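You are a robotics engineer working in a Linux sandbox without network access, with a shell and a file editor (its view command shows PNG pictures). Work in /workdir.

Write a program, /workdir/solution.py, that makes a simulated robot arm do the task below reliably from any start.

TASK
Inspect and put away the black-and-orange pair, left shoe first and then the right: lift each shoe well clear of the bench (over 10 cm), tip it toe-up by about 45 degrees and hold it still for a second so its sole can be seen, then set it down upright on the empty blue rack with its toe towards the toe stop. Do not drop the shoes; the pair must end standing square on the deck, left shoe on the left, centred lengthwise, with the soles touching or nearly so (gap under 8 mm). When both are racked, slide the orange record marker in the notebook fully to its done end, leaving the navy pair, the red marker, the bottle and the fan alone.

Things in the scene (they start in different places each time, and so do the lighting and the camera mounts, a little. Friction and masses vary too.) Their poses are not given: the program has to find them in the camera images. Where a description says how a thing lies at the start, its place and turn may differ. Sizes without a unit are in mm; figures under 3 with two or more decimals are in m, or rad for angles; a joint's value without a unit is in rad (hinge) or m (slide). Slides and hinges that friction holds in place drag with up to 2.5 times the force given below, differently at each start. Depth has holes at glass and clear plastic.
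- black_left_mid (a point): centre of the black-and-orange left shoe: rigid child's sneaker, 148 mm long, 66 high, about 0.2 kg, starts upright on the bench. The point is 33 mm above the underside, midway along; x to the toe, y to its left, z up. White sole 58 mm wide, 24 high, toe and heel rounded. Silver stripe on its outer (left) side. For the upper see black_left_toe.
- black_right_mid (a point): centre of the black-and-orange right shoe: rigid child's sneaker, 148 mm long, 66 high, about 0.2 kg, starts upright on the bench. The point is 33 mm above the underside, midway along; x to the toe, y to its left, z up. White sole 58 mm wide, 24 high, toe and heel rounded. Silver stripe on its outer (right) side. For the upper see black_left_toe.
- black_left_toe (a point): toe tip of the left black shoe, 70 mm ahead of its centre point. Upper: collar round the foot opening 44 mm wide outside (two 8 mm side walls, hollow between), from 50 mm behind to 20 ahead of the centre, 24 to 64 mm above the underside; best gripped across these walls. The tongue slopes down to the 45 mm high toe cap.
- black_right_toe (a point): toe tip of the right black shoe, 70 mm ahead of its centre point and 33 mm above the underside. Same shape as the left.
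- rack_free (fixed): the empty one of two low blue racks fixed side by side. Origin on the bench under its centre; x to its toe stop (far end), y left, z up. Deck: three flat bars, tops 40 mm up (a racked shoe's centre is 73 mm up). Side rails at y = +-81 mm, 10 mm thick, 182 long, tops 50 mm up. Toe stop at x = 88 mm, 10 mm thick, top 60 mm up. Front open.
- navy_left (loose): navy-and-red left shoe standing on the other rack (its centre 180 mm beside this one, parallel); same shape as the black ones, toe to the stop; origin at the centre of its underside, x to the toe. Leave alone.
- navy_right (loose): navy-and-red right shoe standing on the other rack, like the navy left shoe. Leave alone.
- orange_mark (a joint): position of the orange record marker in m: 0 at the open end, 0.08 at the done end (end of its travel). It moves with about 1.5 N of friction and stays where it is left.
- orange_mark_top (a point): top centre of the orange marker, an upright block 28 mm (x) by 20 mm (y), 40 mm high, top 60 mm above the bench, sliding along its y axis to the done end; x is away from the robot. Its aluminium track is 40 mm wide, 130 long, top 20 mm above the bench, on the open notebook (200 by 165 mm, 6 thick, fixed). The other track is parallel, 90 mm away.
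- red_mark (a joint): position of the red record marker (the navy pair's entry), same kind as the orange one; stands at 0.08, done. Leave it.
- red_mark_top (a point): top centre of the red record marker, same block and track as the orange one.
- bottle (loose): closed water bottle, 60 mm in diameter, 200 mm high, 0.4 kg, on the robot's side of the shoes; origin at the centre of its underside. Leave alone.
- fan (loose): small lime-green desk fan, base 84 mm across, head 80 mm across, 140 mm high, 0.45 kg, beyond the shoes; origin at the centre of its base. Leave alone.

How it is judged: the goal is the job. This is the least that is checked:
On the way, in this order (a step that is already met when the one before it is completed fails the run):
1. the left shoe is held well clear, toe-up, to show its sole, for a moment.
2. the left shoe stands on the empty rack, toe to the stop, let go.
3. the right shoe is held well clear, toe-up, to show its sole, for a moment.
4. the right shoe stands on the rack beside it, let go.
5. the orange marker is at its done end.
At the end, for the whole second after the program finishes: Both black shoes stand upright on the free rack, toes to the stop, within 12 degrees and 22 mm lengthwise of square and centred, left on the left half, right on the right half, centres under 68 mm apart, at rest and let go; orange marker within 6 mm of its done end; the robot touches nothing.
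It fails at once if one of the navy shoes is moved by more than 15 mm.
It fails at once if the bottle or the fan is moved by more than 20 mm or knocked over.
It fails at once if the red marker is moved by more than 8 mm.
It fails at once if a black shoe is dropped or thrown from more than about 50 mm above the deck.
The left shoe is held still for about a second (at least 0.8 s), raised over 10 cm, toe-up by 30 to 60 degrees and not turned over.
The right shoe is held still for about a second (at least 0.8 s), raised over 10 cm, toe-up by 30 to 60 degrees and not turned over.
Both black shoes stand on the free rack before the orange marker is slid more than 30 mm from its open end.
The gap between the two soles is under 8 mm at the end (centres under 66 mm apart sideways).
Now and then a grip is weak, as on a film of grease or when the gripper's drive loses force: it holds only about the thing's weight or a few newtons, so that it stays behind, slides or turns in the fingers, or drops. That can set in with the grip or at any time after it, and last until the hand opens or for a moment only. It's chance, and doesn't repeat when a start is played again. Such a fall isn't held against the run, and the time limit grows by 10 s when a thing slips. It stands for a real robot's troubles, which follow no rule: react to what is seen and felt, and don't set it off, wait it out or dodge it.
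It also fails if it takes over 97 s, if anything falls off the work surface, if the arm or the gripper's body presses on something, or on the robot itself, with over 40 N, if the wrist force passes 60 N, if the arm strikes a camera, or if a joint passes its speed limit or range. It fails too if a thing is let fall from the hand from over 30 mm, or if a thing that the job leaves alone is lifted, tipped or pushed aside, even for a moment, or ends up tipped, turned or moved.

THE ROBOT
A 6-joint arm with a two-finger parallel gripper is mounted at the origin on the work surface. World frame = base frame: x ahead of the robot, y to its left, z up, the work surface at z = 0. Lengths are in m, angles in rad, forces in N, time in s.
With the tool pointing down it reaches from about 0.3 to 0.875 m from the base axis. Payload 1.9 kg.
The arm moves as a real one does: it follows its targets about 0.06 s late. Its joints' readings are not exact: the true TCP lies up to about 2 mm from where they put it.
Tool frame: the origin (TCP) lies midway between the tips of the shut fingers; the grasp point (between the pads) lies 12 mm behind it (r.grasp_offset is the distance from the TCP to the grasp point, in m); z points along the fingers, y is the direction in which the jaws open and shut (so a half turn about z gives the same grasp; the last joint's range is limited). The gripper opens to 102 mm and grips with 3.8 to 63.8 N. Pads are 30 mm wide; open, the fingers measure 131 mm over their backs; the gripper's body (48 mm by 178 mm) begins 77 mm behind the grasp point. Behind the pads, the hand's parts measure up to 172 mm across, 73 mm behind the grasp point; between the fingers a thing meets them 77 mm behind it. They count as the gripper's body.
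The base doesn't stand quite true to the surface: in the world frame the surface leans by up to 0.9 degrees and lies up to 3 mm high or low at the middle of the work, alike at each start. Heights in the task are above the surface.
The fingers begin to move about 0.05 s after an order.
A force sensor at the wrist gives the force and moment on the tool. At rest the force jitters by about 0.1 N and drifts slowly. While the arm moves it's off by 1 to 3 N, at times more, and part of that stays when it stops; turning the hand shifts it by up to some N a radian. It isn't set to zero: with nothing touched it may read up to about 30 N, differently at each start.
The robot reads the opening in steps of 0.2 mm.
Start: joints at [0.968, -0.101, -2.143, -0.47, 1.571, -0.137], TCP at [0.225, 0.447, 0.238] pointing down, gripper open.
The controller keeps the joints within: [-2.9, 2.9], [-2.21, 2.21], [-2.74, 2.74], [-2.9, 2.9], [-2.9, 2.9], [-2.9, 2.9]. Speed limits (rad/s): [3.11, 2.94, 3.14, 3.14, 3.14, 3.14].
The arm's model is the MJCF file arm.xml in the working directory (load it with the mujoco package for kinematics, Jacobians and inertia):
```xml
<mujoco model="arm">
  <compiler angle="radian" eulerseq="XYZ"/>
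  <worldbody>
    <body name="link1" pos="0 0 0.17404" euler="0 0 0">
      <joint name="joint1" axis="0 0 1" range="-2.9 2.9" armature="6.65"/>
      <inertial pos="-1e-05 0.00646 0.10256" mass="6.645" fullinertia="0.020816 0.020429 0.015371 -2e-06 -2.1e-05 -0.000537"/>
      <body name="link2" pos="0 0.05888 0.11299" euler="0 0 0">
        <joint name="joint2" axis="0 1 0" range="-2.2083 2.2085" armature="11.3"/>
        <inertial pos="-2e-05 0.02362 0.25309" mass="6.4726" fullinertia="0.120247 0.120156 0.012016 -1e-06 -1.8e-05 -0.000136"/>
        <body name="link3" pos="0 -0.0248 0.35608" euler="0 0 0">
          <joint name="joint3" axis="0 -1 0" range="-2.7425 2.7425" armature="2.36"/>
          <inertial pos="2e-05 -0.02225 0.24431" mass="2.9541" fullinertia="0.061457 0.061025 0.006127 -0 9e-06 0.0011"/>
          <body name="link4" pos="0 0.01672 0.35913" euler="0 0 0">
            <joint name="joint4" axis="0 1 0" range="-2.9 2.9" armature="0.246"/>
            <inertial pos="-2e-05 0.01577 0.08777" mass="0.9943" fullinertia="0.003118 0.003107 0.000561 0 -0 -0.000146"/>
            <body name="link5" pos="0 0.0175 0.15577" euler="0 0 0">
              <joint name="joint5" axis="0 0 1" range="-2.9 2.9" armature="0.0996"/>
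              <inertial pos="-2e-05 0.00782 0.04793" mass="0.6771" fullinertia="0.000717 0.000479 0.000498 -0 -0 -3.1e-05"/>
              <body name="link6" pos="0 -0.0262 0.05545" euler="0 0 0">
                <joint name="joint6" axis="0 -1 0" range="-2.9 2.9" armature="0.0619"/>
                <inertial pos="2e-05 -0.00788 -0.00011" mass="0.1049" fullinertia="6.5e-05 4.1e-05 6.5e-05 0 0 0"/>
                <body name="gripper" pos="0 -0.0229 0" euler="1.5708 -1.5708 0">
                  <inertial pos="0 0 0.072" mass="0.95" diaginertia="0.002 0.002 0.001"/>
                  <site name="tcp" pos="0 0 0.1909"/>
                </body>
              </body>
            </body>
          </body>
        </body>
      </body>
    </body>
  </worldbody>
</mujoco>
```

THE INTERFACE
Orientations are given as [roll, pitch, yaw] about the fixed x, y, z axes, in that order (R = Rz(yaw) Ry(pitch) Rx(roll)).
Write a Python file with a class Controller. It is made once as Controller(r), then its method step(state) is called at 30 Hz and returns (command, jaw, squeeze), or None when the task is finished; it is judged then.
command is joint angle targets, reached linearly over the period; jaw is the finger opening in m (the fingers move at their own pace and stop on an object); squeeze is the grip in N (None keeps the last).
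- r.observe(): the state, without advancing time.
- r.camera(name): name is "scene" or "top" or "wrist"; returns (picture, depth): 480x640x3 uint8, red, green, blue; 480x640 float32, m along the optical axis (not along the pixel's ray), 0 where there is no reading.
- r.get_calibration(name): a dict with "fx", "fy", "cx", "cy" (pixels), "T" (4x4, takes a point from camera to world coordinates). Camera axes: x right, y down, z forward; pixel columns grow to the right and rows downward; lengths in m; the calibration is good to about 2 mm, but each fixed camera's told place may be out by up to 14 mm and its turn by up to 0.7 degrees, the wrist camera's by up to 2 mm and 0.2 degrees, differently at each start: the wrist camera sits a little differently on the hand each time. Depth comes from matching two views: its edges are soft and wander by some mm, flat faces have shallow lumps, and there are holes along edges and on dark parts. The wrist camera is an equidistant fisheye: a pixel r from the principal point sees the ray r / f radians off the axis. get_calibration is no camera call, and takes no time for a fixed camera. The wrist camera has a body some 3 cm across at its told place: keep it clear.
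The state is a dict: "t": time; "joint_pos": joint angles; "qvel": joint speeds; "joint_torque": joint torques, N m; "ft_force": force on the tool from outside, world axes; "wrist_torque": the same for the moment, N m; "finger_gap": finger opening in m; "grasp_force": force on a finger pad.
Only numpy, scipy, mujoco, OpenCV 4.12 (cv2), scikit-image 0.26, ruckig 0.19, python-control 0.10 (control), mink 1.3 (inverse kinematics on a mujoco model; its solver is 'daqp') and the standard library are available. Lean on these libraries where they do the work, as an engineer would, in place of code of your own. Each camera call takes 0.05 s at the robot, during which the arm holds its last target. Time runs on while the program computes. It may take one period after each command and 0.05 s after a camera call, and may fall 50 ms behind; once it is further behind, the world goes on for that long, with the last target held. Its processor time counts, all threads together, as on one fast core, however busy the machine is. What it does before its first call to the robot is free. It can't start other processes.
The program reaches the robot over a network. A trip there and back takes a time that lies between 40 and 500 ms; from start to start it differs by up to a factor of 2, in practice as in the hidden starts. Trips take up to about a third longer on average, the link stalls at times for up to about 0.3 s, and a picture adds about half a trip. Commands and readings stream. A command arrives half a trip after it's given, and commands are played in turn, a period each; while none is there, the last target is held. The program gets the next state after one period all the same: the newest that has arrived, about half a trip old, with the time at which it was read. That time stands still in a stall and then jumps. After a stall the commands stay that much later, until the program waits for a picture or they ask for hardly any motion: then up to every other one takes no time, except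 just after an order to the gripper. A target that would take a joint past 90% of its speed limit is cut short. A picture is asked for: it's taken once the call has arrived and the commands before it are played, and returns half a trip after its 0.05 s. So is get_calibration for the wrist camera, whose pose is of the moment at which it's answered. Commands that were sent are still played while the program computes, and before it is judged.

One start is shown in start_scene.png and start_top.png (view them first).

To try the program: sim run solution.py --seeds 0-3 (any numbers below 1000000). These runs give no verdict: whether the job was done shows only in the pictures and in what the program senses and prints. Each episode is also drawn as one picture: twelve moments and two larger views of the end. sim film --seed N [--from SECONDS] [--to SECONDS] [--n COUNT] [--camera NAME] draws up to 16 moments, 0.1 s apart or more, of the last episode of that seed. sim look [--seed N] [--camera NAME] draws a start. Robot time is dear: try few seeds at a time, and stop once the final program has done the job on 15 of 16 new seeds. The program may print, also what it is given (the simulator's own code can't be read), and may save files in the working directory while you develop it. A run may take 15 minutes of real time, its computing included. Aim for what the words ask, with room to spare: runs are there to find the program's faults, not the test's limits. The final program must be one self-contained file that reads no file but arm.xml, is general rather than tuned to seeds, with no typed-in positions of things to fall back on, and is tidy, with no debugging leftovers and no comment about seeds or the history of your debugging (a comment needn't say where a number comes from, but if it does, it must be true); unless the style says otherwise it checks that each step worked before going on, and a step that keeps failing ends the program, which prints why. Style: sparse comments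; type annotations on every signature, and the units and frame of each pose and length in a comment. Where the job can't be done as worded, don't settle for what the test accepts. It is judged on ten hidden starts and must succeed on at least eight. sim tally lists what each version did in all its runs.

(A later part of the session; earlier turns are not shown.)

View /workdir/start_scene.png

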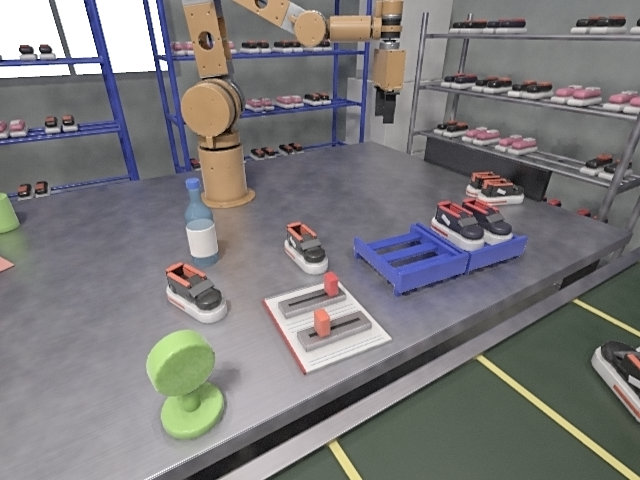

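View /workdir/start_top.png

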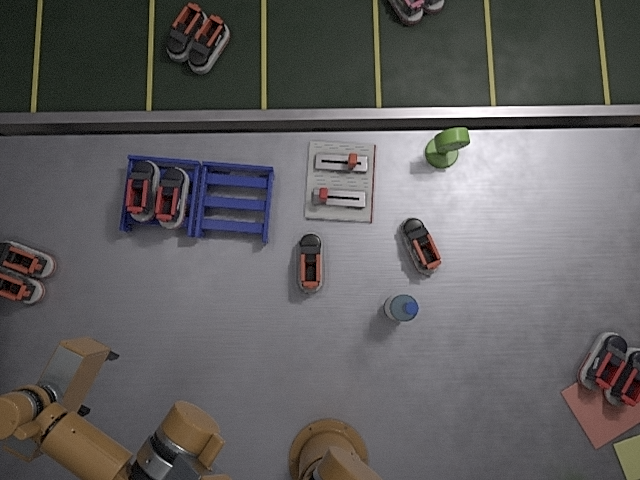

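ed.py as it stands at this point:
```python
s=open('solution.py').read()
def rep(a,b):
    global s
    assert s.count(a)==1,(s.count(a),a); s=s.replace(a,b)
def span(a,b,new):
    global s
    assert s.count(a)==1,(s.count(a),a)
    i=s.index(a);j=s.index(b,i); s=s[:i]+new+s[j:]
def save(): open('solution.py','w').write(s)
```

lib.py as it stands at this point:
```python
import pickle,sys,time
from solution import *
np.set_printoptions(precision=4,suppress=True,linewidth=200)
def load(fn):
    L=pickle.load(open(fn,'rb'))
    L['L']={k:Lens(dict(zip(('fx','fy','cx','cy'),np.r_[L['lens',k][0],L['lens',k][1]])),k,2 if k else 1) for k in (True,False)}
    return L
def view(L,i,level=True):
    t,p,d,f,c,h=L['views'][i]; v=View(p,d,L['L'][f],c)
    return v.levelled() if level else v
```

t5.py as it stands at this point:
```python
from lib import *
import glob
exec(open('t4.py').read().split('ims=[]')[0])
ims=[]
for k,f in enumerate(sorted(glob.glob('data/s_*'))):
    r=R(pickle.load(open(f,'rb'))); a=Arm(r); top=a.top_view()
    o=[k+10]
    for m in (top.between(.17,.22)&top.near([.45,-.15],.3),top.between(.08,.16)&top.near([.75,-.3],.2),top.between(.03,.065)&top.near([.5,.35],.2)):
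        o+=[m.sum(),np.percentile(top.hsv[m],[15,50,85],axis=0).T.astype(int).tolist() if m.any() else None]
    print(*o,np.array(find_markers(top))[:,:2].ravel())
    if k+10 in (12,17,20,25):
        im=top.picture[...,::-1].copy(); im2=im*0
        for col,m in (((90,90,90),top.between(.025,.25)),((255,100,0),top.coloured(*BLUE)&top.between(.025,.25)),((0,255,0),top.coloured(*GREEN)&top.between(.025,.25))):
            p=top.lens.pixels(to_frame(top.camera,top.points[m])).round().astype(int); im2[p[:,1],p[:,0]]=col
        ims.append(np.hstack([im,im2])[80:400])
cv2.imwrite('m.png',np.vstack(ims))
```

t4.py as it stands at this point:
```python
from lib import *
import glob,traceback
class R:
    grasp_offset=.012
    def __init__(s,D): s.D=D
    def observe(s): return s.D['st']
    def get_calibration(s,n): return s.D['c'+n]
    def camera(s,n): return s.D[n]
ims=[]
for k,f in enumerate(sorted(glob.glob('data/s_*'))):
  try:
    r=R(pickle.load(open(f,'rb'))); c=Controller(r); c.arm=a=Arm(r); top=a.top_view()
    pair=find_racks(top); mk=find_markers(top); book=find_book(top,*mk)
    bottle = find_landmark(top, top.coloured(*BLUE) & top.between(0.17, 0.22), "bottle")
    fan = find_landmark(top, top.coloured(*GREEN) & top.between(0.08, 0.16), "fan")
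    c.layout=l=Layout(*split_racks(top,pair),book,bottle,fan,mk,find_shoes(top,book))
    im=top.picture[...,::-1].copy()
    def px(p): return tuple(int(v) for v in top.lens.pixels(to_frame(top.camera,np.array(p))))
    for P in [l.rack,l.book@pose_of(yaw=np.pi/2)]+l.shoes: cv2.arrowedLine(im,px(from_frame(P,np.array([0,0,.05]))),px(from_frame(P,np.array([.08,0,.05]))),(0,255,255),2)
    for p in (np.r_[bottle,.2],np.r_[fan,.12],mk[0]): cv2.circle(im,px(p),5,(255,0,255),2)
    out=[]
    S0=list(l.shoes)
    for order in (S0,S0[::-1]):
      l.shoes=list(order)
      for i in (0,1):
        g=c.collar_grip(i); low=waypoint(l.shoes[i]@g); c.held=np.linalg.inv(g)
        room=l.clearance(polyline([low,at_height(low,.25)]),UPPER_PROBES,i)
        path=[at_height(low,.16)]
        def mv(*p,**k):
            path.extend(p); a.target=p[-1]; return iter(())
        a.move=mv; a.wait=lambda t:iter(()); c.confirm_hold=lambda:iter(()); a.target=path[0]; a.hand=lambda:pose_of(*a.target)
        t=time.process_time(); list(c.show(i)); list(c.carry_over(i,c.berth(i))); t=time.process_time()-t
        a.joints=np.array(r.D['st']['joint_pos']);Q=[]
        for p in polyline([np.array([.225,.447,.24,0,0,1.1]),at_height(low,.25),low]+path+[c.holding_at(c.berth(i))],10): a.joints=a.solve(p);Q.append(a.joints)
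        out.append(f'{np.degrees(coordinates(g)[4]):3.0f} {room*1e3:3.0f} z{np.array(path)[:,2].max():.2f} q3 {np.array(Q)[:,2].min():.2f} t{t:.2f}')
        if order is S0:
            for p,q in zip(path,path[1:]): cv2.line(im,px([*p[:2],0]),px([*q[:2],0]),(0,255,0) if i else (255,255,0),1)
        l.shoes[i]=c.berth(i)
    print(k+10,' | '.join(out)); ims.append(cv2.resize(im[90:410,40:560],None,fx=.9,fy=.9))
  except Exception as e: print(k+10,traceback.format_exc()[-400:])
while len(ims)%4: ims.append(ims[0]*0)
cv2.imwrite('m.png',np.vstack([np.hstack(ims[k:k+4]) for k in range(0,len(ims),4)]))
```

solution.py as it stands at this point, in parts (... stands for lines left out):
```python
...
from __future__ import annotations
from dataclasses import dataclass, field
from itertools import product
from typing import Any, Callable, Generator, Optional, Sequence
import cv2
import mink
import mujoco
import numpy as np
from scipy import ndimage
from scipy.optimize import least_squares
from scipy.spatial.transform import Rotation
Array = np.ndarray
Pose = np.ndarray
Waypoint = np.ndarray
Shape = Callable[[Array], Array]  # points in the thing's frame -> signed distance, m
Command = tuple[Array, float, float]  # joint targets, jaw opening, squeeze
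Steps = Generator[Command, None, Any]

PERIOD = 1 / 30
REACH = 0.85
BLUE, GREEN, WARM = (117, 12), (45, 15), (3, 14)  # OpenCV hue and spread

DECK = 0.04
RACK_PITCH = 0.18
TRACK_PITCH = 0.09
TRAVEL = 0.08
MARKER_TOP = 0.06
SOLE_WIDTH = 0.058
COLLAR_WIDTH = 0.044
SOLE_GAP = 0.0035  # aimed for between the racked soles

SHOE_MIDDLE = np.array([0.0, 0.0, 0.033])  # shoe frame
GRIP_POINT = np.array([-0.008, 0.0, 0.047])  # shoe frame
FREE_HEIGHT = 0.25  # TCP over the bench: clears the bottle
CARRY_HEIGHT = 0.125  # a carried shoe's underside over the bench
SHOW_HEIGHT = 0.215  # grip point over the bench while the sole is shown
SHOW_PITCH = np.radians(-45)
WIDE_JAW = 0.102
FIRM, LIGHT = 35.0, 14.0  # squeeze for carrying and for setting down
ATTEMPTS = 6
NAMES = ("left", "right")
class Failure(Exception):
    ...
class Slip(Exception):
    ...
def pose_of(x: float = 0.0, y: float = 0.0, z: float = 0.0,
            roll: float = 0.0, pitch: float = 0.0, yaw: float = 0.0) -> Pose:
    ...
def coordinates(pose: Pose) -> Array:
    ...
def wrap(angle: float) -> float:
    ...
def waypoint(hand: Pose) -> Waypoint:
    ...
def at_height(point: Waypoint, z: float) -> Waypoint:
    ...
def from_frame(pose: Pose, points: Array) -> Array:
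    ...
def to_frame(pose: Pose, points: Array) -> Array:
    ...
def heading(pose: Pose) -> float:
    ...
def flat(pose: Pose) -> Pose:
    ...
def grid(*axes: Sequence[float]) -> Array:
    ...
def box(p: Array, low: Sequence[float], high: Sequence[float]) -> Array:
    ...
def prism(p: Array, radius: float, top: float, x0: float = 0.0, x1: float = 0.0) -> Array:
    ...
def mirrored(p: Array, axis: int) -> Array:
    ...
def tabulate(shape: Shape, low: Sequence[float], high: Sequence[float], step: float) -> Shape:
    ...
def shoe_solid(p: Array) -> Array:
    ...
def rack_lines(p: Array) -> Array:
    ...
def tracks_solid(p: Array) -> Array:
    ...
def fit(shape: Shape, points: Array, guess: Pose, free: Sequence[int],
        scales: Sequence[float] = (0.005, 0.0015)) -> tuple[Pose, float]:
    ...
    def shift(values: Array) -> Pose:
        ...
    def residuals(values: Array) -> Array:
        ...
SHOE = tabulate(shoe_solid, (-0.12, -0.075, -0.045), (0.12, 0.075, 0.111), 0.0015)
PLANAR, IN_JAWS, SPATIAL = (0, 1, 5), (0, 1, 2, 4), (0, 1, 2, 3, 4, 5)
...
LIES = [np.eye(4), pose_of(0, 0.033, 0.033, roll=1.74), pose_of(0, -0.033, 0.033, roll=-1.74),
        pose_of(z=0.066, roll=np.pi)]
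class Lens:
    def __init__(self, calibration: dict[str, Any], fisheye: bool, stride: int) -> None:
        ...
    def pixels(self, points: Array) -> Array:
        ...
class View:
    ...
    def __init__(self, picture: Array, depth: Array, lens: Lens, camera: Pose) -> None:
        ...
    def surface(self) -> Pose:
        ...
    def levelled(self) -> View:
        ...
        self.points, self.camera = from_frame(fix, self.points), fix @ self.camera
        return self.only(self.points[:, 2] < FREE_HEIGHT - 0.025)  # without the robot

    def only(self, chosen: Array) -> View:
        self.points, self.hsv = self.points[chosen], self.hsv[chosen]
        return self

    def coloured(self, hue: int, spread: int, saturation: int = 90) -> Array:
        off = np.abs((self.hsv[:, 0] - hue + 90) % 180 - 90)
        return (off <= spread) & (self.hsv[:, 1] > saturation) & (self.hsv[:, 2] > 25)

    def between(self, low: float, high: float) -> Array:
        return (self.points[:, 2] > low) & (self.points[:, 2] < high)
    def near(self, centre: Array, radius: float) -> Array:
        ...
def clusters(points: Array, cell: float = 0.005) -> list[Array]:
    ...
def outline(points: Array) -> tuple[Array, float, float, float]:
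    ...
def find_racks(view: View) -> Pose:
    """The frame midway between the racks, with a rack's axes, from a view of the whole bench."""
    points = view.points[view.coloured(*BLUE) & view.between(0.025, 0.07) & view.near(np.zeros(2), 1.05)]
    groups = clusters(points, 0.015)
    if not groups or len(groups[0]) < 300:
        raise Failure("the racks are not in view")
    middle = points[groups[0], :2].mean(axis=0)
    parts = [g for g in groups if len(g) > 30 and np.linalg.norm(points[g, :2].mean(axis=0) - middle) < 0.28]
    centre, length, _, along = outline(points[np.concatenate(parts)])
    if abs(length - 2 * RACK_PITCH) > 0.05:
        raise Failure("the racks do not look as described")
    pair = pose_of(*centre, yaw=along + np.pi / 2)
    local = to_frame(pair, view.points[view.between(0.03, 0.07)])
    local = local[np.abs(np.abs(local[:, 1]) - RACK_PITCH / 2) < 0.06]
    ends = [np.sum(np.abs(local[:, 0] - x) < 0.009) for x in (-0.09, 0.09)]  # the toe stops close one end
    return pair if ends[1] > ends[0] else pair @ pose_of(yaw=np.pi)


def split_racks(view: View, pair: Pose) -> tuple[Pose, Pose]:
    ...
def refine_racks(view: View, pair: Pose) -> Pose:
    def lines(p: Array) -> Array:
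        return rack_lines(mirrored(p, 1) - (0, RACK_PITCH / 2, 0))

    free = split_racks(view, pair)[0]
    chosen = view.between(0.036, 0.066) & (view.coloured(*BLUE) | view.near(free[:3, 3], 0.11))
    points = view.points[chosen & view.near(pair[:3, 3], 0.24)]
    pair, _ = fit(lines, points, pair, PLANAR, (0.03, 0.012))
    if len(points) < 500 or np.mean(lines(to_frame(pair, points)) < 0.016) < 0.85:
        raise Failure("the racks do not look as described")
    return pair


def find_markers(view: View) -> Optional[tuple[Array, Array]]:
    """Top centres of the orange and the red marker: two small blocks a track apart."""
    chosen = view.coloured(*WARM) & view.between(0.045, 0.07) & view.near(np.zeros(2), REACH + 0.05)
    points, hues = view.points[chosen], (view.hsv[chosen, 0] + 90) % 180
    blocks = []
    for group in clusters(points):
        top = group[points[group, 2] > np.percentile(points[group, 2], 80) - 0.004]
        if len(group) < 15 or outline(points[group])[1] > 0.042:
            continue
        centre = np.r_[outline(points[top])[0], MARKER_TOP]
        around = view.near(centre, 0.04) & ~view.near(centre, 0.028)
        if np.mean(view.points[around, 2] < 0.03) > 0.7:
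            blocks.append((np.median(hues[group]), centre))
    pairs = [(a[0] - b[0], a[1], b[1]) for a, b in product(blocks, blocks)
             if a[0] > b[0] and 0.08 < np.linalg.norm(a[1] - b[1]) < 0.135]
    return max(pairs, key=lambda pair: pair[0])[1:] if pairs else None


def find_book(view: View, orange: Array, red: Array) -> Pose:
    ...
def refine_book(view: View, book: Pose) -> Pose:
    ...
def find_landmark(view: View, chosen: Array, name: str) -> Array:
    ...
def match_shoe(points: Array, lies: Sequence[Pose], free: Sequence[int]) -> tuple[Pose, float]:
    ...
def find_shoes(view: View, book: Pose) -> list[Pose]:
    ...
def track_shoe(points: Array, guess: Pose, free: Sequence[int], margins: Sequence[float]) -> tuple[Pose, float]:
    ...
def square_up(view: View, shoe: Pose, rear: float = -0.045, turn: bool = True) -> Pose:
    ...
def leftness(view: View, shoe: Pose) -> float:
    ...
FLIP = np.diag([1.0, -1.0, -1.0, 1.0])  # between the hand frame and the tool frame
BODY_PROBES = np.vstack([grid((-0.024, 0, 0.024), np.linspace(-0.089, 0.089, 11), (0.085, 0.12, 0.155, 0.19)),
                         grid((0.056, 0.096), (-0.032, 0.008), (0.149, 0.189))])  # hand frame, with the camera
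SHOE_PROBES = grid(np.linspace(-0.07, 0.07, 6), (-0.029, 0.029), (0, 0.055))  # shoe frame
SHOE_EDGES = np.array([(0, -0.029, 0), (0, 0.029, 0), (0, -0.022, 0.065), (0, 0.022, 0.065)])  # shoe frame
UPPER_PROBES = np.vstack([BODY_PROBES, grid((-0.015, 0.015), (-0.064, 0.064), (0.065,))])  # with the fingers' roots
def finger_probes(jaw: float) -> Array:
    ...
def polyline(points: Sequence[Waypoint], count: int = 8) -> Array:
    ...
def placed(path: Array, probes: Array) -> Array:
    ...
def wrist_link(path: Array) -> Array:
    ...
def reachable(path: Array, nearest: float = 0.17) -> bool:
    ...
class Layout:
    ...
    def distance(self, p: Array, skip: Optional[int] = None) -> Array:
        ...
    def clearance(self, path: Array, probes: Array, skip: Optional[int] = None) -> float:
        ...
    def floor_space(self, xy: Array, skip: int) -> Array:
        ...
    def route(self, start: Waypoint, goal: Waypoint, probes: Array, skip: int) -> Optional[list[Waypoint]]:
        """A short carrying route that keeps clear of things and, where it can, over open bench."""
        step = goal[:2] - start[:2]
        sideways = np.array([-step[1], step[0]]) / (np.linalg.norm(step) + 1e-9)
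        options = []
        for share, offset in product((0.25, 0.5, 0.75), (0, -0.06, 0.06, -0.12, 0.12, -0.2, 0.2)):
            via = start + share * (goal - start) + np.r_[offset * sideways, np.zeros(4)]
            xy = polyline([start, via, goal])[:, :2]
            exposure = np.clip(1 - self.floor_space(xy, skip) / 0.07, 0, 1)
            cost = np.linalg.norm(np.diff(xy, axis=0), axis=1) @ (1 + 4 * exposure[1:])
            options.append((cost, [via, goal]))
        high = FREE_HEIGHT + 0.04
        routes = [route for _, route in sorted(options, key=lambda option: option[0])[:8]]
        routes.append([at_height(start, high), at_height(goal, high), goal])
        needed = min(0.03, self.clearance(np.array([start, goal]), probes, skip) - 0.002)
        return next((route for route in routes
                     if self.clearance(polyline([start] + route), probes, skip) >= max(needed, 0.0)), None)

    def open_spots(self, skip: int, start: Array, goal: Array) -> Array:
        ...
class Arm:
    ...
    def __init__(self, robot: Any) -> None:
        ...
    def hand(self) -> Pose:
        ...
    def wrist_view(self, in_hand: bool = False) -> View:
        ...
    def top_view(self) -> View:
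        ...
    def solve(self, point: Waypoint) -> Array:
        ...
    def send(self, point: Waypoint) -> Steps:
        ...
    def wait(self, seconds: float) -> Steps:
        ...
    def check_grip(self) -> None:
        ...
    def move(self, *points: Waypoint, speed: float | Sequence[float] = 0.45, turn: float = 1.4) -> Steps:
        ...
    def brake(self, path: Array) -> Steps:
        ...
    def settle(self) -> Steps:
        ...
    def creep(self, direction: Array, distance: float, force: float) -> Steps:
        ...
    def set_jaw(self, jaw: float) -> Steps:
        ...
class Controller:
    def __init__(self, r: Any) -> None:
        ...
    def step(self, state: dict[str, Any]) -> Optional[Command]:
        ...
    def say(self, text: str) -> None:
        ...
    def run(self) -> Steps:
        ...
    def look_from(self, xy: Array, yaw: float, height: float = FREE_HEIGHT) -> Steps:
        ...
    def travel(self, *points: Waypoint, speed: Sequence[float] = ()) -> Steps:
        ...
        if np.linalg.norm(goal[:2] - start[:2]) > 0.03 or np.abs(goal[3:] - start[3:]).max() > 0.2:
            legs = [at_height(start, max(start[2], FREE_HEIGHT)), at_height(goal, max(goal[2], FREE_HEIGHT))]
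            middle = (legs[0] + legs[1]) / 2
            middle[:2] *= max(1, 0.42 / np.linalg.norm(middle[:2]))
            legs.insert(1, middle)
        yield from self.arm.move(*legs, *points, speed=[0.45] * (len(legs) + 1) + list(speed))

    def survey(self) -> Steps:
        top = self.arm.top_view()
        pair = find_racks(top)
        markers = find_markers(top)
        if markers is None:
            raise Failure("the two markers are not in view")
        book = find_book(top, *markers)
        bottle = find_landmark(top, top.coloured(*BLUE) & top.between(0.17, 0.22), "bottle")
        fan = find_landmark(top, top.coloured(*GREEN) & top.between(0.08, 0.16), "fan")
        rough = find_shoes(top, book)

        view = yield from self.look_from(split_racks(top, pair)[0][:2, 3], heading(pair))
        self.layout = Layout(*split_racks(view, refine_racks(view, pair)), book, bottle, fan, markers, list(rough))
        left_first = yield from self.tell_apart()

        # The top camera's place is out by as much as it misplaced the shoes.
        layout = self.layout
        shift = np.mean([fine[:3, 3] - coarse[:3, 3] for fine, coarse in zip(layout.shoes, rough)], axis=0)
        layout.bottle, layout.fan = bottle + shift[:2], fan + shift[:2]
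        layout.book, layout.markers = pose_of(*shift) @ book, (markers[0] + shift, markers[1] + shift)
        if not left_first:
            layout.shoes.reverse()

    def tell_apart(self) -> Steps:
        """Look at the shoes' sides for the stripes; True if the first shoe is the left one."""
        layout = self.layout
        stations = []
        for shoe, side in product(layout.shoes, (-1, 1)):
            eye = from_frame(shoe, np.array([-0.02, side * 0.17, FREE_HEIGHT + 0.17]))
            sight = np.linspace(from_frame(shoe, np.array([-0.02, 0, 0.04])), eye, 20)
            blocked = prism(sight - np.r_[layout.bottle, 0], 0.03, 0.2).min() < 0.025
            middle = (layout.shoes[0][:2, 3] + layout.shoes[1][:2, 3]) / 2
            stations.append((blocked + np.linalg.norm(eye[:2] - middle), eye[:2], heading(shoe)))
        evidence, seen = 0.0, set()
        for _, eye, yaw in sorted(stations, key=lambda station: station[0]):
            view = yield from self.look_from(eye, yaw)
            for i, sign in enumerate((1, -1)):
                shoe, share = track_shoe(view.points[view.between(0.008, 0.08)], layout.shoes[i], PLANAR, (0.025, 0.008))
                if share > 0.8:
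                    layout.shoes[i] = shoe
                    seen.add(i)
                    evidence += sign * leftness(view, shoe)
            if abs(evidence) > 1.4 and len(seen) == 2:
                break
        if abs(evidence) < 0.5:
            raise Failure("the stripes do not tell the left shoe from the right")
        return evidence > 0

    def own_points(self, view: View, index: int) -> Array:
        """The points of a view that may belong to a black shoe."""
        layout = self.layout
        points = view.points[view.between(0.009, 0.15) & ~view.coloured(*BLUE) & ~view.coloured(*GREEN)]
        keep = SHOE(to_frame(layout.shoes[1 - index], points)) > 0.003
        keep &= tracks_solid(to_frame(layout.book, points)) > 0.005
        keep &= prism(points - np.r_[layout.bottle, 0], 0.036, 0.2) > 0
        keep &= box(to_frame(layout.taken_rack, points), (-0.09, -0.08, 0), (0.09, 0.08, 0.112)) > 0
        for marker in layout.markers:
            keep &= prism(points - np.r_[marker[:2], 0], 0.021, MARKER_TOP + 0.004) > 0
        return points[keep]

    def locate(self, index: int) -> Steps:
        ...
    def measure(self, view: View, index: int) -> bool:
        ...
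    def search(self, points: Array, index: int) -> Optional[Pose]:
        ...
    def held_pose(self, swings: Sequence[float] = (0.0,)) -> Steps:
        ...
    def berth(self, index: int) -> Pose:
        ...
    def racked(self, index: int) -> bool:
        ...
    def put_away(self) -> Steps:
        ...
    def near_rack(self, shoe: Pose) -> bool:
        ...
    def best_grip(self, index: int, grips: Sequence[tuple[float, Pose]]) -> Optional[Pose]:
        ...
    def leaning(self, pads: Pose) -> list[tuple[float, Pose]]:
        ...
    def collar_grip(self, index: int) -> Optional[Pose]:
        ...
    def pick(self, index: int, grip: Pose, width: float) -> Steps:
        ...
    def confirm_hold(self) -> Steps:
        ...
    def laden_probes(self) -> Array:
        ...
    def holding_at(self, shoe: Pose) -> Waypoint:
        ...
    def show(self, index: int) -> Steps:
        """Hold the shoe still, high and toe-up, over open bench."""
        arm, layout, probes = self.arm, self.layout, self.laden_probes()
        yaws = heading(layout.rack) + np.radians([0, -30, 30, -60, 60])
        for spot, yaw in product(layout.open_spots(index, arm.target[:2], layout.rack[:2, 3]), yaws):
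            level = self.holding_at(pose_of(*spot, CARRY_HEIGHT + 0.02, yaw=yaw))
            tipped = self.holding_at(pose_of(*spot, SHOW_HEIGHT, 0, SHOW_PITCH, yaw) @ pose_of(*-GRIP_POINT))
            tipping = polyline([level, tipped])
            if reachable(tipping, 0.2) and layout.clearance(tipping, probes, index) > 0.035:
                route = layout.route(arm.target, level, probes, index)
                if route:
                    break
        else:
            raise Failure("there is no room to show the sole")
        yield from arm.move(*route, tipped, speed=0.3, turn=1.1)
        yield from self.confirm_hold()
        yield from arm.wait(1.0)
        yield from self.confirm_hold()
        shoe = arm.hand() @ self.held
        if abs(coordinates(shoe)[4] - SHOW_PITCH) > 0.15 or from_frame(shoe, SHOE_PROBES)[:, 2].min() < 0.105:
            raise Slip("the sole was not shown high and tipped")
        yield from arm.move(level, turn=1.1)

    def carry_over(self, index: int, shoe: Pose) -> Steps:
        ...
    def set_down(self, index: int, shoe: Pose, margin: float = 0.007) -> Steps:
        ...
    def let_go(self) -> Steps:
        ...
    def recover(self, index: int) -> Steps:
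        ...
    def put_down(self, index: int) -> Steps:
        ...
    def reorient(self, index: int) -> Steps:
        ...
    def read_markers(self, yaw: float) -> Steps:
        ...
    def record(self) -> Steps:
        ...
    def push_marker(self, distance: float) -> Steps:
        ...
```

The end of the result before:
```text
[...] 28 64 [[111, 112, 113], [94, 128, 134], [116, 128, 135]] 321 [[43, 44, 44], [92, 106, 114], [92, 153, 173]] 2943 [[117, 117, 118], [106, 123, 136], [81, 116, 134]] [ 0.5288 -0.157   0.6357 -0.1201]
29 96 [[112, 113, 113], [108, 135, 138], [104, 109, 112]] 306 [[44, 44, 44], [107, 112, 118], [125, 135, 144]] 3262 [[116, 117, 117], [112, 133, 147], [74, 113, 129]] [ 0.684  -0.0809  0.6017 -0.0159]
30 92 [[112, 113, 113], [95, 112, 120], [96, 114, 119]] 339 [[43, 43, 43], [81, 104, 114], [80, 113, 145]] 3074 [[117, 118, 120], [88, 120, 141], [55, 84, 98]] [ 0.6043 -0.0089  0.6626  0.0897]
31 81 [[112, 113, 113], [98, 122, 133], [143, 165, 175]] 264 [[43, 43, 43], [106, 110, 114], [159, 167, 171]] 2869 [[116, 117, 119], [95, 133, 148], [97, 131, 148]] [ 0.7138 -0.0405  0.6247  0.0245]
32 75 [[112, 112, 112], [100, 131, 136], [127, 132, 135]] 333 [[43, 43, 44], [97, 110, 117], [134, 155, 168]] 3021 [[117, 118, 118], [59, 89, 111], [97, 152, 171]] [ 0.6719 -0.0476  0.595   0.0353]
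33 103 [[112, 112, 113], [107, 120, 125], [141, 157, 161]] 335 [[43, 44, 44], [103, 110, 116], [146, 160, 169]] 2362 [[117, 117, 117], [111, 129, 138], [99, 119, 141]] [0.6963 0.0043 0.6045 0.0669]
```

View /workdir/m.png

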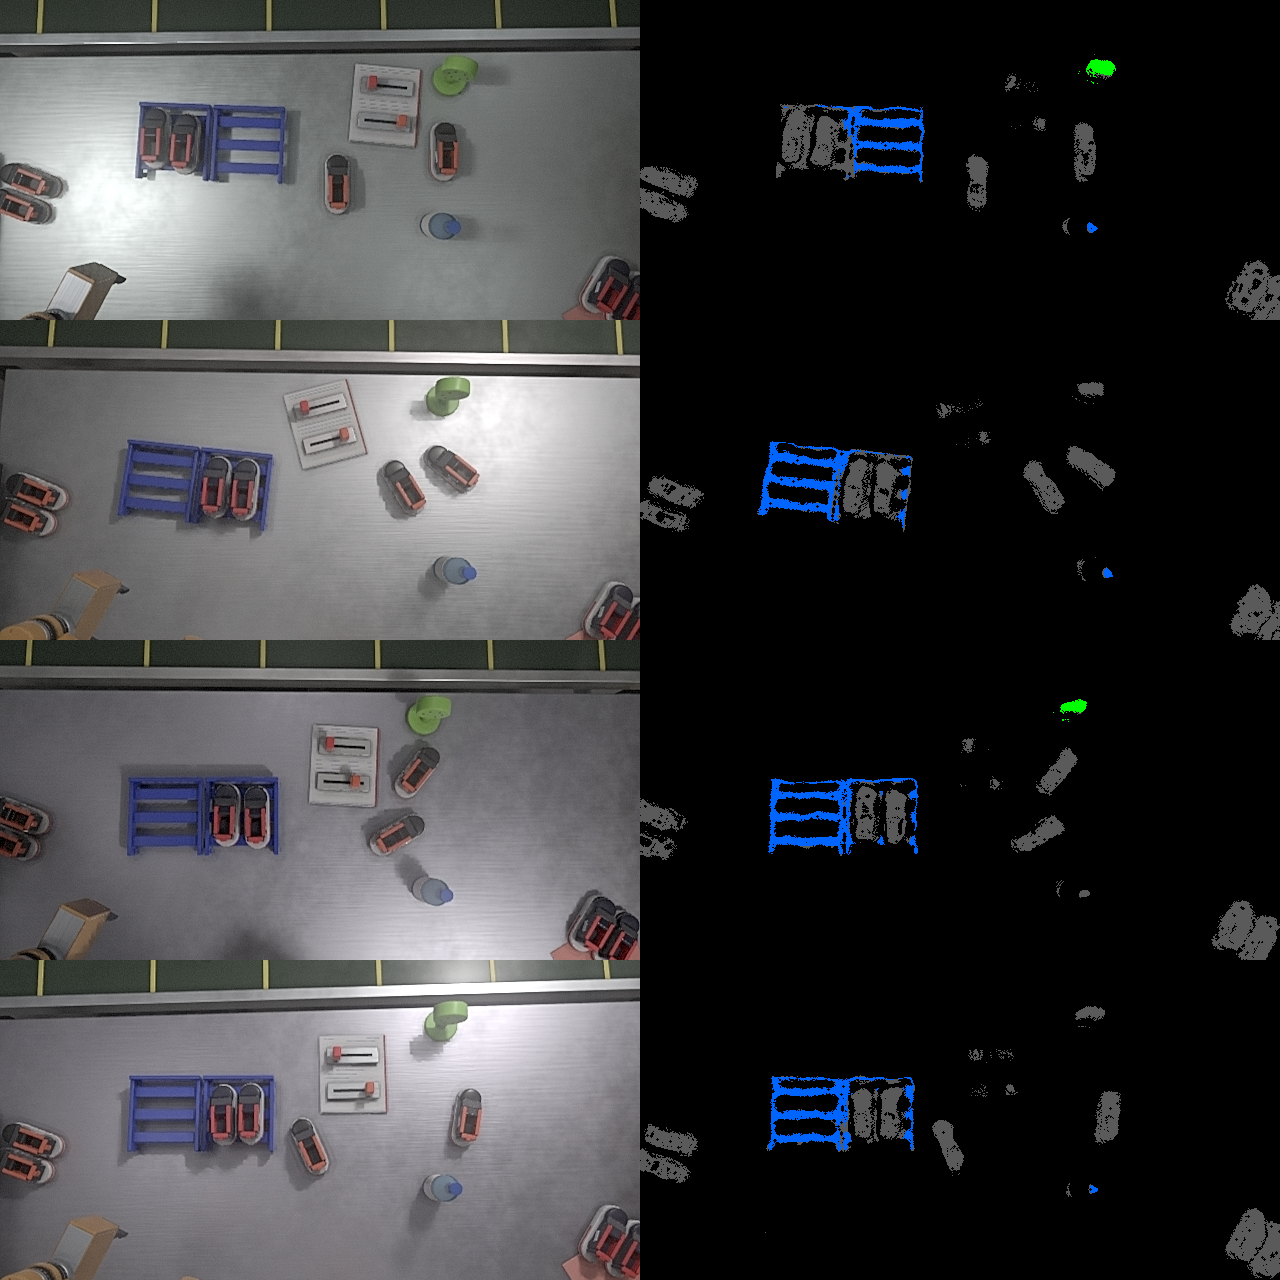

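```bash
cd /workdir; cat > e3.py <<'E'
from ed import *
rep("BLUE, GREEN, WARM = (117, 12), (45, 15), (3, 14)  # OpenCV hue and spread","BLUE, GREEN, WARM = (117, 8, 70), (44, 10, 25), (3, 14, 55)  # OpenCV hue, its spread, least saturation\nPALE_BLUE = (115, 9, 30)  # blue under glare")
rep("saturation: int = 90","saturation: int")
span('''    points = view.points[view.coloured(*BLUE) & view.between(0.025''','    pair = pose_of(*centre','''    for colour in (BLUE, PALE_BLUE):
        points = view.points[view.coloured(*colour) & view.between(0.025, 0.07) & view.near(np.zeros(2), 1.05)]
        groups = clusters(points, 0.012)
        if groups:
            middle = points[groups[0], :2].mean(axis=0)
            parts = [g for g in groups if len(g) > 30 and np.linalg.norm(points[g, :2].mean(axis=0) - middle) < 0.28]
            centre, length, width, along = outline(points[np.concatenate(parts or groups)])
            if abs(length - 0.355) < 0.025 and abs(width - 0.185) < 0.025:
                break
    else:
        raise Failure("the racks are not in view")
''')
rep("(view.coloured(*BLUE) | view.near(free","(view.coloured(*PALE_BLUE) | view.near(free")
rep('''    points = view.points[chosen & view.near(pair[:3, 3], 0.24)]
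''','''    points = view.points[chosen & (box(to_frame(pair, view.points), (-0.093, -0.176, 0), (0.093, 0.176, 1)) < 0.03)]
''')
rep("CARRY_HEIGHT = 0.125","CARRY_HEIGHT = 0.135")
rep("needed = min(0.03,","needed = min(0.022,")
rep("CARRY_HEIGHT + 0.02, yaw","CARRY_HEIGHT + 0.01, yaw")
rep('''        for marker in layout.markers:
            keep''','''        on_rack = to_frame(layout.rack, points)
        keep &= (rack_lines(on_rack) > 0.01) & (box(on_rack, (-0.09, -0.086, 0), (0.093, 0.086, DECK)) > 0.006)
        for marker in layout.markers:
            keep''')
span("    def survey(self)","    def tell_apart",'''    def overview(self) -> Layout:
        """A rough layout from the top camera, shoes in no particular order."""
        top = self.arm.top_view()
        markers = find_markers(top)
        if markers is None:
            raise Failure("the two markers are not in view")
        book = find_book(top, *markers)
        bottle = find_landmark(top, top.coloured(*PALE_BLUE) & top.between(0.17, 0.22), "bottle")
        fan = find_landmark(top, top.coloured(*GREEN) & top.between(0.08, 0.16), "fan")
        return Layout(*split_racks(top, find_racks(top)), book, bottle, fan, markers, find_shoes(top, book))

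    def survey(self) -> Steps:
        for pictures_left in (2, 1, 0):
            try:
                self.layout = layout = self.overview()
                break
            except Failure:
                if not pictures_left:
                    raise
        view = yield from self.look_from(layout.rack[:2, 3], heading(layout.rack))
        pair = pose_of(*(layout.rack[:3, 3] + layout.taken_rack[:3, 3]) / 2, yaw=heading(layout.rack))
        layout.rack, layout.taken_rack = split_racks(view, refine_racks(view, pair))
        rough = list(layout.shoes)
        left_first = yield from self.tell_apart()

        # The top camera has misplaced the rest by as much as it misplaced the shoes.
        shift = np.mean([fine[:3, 3] - coarse[:3, 3] for fine, coarse in zip(layout.shoes, rough)], axis=0)
        layout.bottle, layout.fan = layout.bottle + shift[:2], layout.fan + shift[:2]
        layout.book = pose_of(*shift) @ layout.book
        layout.markers = (layout.markers[0] + shift, layout.markers[1] + shift)
        if not left_first:
            layout.shoes.reverse()

''')
rep("if len(group) < 15 or outline(points[group])[1] > 0.042","if len(group) < 8 or outline(points[group])[1] > 0.045")
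save()
E
python e3.py; sed -i 's/top.coloured(\*BLUE) & top.between(0.17/top.coloured(*PALE_BLUE) \& top.between(0.17/' t4.py; OMP_NUM_THREADS=1 python t4.py
cat > t5.py <<'E'
from lib import *
import glob,solution
exec(open('t4.py').read().split('ims=[]')[0])
ms=solution.match_shoe
def m2(p,*a):
    r=ms(p,*a); print('  shoe',len(p),np.round(outline(p)[1:3],3),round(r[1],2),round(fit(SHOE,p,r[0]@pose_of(yaw=np.pi),PLANAR)[1],2),end=''); return r
solution.match_shoe=m2
for k,f in enumerate(sorted(glob.glob('data/s_*'))):
    r=R(pickle.load(open(f,'rb'))); c=Controller(r); c.arm=a=Arm(r); top=a.top_view(); l=c.overview()
    pair=find_racks(top);local = to_frame(pair, top.points[top.between(0.03, 0.07)]);local = local[np.abs(np.abs(local[:, 1]) - RACK_PITCH / 2) < 0.06]
    print('  ends',[int(np.sum(np.abs(local[:, 0] - x) < 0.009)) for x in (-0.09, 0.09)],'mk',[int((top.near(m,.025)&top.coloured(*WARM)&top.between(.045,.07)).sum()) for m in l.markers],[float(np.median((top.hsv[top.near(m,.025)&top.coloured(*WARM)&top.between(.045,.07),0]+90)%180)) for m in l.markers],to_frame(l.book,np.array(l.markers))[:,:2].ravel().round(3))
E
python t5.py
```

```text
10   0  64 z0.21 q3 -2.56 t0.08 |   0  22 z0.21 q3 -2.45 t0.06 |   0  22 z0.21 q3 -2.46 t0.06 |   0  64 z0.21 q3 -2.56 t0.06
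11   0  72 z0.21 q3 -2.56 t0.06 |   0  21 z0.21 q3 -2.41 t0.06 |   0  21 z0.21 q3 -2.52 t0.05 |   0  72 z0.21 q3 -2.44 t0.05
12   0  32 z0.21 q3 -2.38 t0.06 |   0  74 z0.21 q3 -2.53 t0.06 |   0  74 z0.21 q3 -2.53 t0.07 |   0  32 z0.21 q3 -2.53 t0.07
13   0  41 z0.21 q3 -2.52 t0.05 |   0  36 z0.21 q3 -2.62 t0.05 |   0  36 z0.21 q3 -2.46 t0.05 |   0  41 z0.21 q3 -2.62 t0.05
14   0  46 z0.21 q3 -2.47 t0.05 |   0  22 z0.21 q3 -2.49 t0.05 |   0  22 z0.21 q3 -2.42 t0.04 |   0  66 z0.21 q3 -2.47 t0.03
15   0  23 z0.21 q3 -2.43 t0.04 |   0  61 z0.21 q3 -2.45 t0.03 |   0  61 z0.21 q3 -2.45 t0.03 |   0  23 z0.21 q3 -2.43 t0.03
16   0  36 z0.21 q3 -2.48 t0.03 |   0  24 z0.21 q3 -2.60 t0.03 |   0  24 z0.21 q3 -2.60 t0.03 |   0  36 z0.21 q3 -2.51 t0.04
17   0  40 z0.21 q3 -2.54 t0.03 |   0  59 z0.21 q3 -2.55 t0.03 |   0  47 z0.21 q3 -2.56 t0.03 |   0 113 z0.21 q3 -2.56 t0.03
18   0  47 z0.21 q3 -2.57 t0.03 |  30  23 z0.21 q3 -2.54 t0.03 |  30  23 z0.21 q3 -2.54 t0.03 |   0  47 z0.21 q3 -2.62 t0.03
19   0  53 z0.21 q3 -2.54 t0.03 |   0  98 z0.21 q3 -2.54 t0.03 |   0  37 z0.21 q3 -2.54 t0.03 |   0  53 z0.21 q3 -2.54 t0.03
20   0  50 z0.21 q3 -2.62 t0.05 |   0  22 z0.21 q3 -2.53 t0.05 |   0  22 z0.21 q3 -2.63 t0.05 |   0  50 z0.21 q3 -2.49 t0.05
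21   0  35 z0.21 q3 -2.64 t0.05 |   0  30 z0.21 q3 -2.58 t0.05 |   0  30 z0.21 q3 -2.57 t0.05 |   0  35 z0.21 q3 -2.58 t0.05
22   0  58 z0.21 q3 -2.56 t0.06 |   0  21 z0.21 q3 -2.52 t0.05 |   0  21 z0.21 q3 -2.63 t0.05 |   0  58 z0.21 q3 -2.56 t0.05
23   0  78 z0.21 q3 -2.41 t0.05 |   0  22 z0.21 q3 -2.48 t0.06 |   0  22 z0.21 q3 -2.49 t0.06 |   0  78 z0.21 q3 -2.41 t0.05
24   0  81 z0.21 q3 -2.54 t0.05 |   0  21 z0.21 q3 -2.56 t0.03 |   0  21 z0.21 q3 -2.54 t0.03 |   0  95 z0.21 q3 -2.54 t0.04
25   0  32 z0.21 q3 -2.62 t0.04 |   0  24 z0.21 q3 -2.57 t0.05 |   0  24 z0.21 q3 -2.54 t0.04 |   0  32 z0.21 q3 -2.62 t0.05
26   0  37 z0.21 q3 -2.48 t0.03 |   0  58 z0.21 q3 -2.53 t0.04 |   0  58 z0.21 q3 -2.53 t0.04 |   0  37 z0.21 q3 -2.51 t0.03
27   0  84 z0.21 q3 -2.48 t0.04 |   0  57 z0.21 q3 -2.42 t0.03 |   0  57 z0.21 q3 -2.40 t0.05 |   0  84 z0.21 q3 -2.48 t0.04
28   0  20 z0.21 q3 -2.45 t0.03 |  10  24 z0.21 q3 -2.58 t0.03 |  10  24 z0.21 q3 -2.58 t0.03 |   0  20 z0.29 q3 -2.45 t0.05
29   0 108 z0.21 q3 -2.53 t0.03 |   0  48 z0.21 q3 -2.50 t0.03 |   0  48 z0.21 q3 -2.61 t0.03 |   0 108 z0.21 q3 -2.53 t0.03
30   0  62 z0.21 q3 -2.63 t0.03 |   0  34 z0.21 q3 -2.49 t0.03 |   0  34 z0.21 q3 -2.35 t0.03 |   0  62 z0.21 q3 -2.49 t0.04
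31   0  92 z0.21 q3 -2.51 t0.05 |   0  20 z0.21 q3 -2.45 t0.03 |   0  20 z0.21 q3 -2.45 t0.03 |   0  92 z0.21 q3 -2.51 t0.06
32   0  51 z0.29 q3 -2.42 t0.07 |   0  25 z0.21 q3 -2.47 t0.03 |   0  25 z0.21 q3 -2.44 t0.05 |   0  51 z0.21 q3 -2.46 t0.03
33   0  33 z0.21 q3 -2.46 t0.05 |   0  27 z0.21 q3 -2.49 t0.03 |   0  27 z0.21 q3 -2.42 t0.04 |   0  33 z0.21 q3 -2.46 t0.05
  shoe 848 [0.137 0.046] 0.75 0.48  shoe 815 [0.135 0.051] 0.77 0.49  ends [0, 131] mk [42, 29] [95.0, 90.0] [-0.048 -0.029  0.038  0.042]
  shoe 909 [0.133 0.058] 0.77 0.53  shoe 853 [0.134 0.05 ] 0.73 0.5  ends [0, 216] mk [36, 39] [95.0, 89.0] [-0.045 -0.039  0.042  0.04 ]
  shoe 810 [0.14  0.042] 0.74 0.54  shoe 799 [0.129 0.054] 0.72 0.47  ends [0, 192] mk [60, 57] [95.0, 90.0] [-0.048 -0.04   0.042  0.039]
  shoe 879 [0.129 0.056] 0.7 0.5  shoe 799 [0.134 0.054] 0.69 0.44  ends [0, 215] mk [54, 26] [95.0, 90.0] [ 0.041 -0.035 -0.047  0.039]
  shoe 834 [0.13  0.049] 0.73 0.51  shoe 828 [0.136 0.05 ] 0.71 0.48  ends [0, 132] mk [33, 38] [95.0, 89.0] [-0.051 -0.031  0.04   0.041]
  shoe 791 [0.136 0.048] 0.73 0.55  shoe 702 [0.131 0.054] 0.68 0.51  ends [0, 248] mk [41, 46] [95.0, 89.0] [ 0.047 -0.016 -0.049  0.041]
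  shoe 894 [0.129 0.053] 0.7 0.51  shoe 790 [0.128 0.052] 0.74 0.47  ends [0, 121] mk [43, 36] [94.0, 90.0] [-0.05  -0.024  0.046  0.035]
  shoe 931 [0.125 0.05 ] 0.71 0.5  shoe 908 [0.135 0.05 ] 0.74 0.48  ends [0, 231] mk [47, 48] [94.0, 90.0] [-0.045 -0.032  0.046  0.043]
  shoe 930 [0.129 0.053] 0.77 0.55  shoe 812 [0.13  0.048] 0.68 0.55  ends [0, 174] mk [55, 37] [95.0, 89.0] [ 0.043 -0.025 -0.053  0.04 ]
  shoe 807 [0.133 0.051] 0.72 0.47  shoe 790 [0.132 0.046] 0.78 0.48  ends [0, 115] mk [34, 27] [95.0, 90.0] [-0.044 -0.029  0.047  0.042]
  shoe 771 [0.133 0.048] 0.71 0.48  shoe 755 [0.128 0.047] 0.76 0.47  ends [0, 164] mk [38, 58] [95.0, 90.0] [-0.044 -0.03   0.047  0.042]
  shoe 769 [0.128 0.047] 0.71 0.52  shoe 546 [0.11  0.042] 0.7 0.36  ends [0, 199] mk [41, 64] [94.0, 90.0] [ 0.042 -0.026 -0.046  0.042]
  shoe 1440 [0.148 0.077] 0.7 0.47  shoe 839 [0.135 0.049] 0.72 0.51  shoe 750 [0.125 0.046] 0.74 0.49  ends [0, 225] mk [39, 72] [95.0, 89.0] [-0.045 -0.027  0.04   0.035]
  shoe 951 [0.13  0.051] 0.79 0.58  shoe 729 [0.133 0.044] 0.75 0.5  ends [0, 186] mk [50, 58] [95.0, 90.0] [ 0.044 -0.018 -0.043  0.042]
  shoe 753 [0.132 0.044] 0.72 0.51  shoe 731 [0.127 0.05 ] 0.72 0.49  ends [0, 143] mk [51, 38] [95.0, 90.0] [-0.049 -0.037  0.04   0.04 ]
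  shoe 898 [0.128 0.05 ] 0.72 0.54  shoe 816 [0.13 0.05] 0.7 0.52  ends [0, 233] mk [48, 30] [94.0, 89.0] [-0.043 -0.037  0.047  0.044]
  shoe 900 [0.12  0.052] 0.76 0.52  shoe 752 [0.124 0.049] 0.73 0.5  ends [0, 177] mk [48, 56] [95.0, 90.0] [-0.048 -0.024  0.044  0.041]
  shoe 861 [0.134 0.054] 0.68 0.48  shoe 717 [0.133 0.046] 0.67 0.45  ends [0, 204] mk [50, 40] [95.0, 90.0] [-0.047 -0.039  0.044  0.042]
  shoe 806 [0.129 0.047] 0.71 0.52  shoe 794 [0.123 0.05 ] 0.79 0.5  ends [0, 175] mk [54, 34] [95.0, 90.0] [-0.046 -0.032  0.042  0.039]
  shoe 1162 [0.132 0.06 ] 0.78 0.54  shoe 855 [0.123 0.045] 0.75 0.48  shoe 744 [0.129 0.049] 0.75 0.47  shoe 264 [0.14  0.031] 0.15 0.09  ends [0, 169] mk [72, 32] [95.0, 90.0] [ 0.042 -0.02  -0.042  0.044]
  shoe 836 [0.132 0.051] 0.73 0.5  shoe 805 [0.129 0.051] 0.72 0.5  shoe 229 [0.135 0.025] 0.53 0.43  ends [0, 253] mk [66, 52] [95.0, 90.0] [-0.043 -0.036  0.04   0.041]
  shoe 909 [0.126 0.048] 0.71 0.48  shoe 831 [0.125 0.051] 0.77 0.49  ends [0, 165] mk [49, 56] [95.0, 90.0] [ 0.044 -0.024 -0.044  0.042]
  shoe 859 [0.131 0.049] 0.72 0.54  shoe 734 [0.137 0.05 ] 0.66 0.53  ends [0, 136] mk [70, 52] [95.0, 90.0] [ 0.046 -0.031 -0.049  0.031]
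  shoe 837 [0.129 0.049] 0.72 0.52  shoe 774 [0.13  0.047] 0.75 0.45  ends [0, 202] mk [41, 45] [95.0, 89.0] [ 0.043 -0.025 -0.044  0.044]
```

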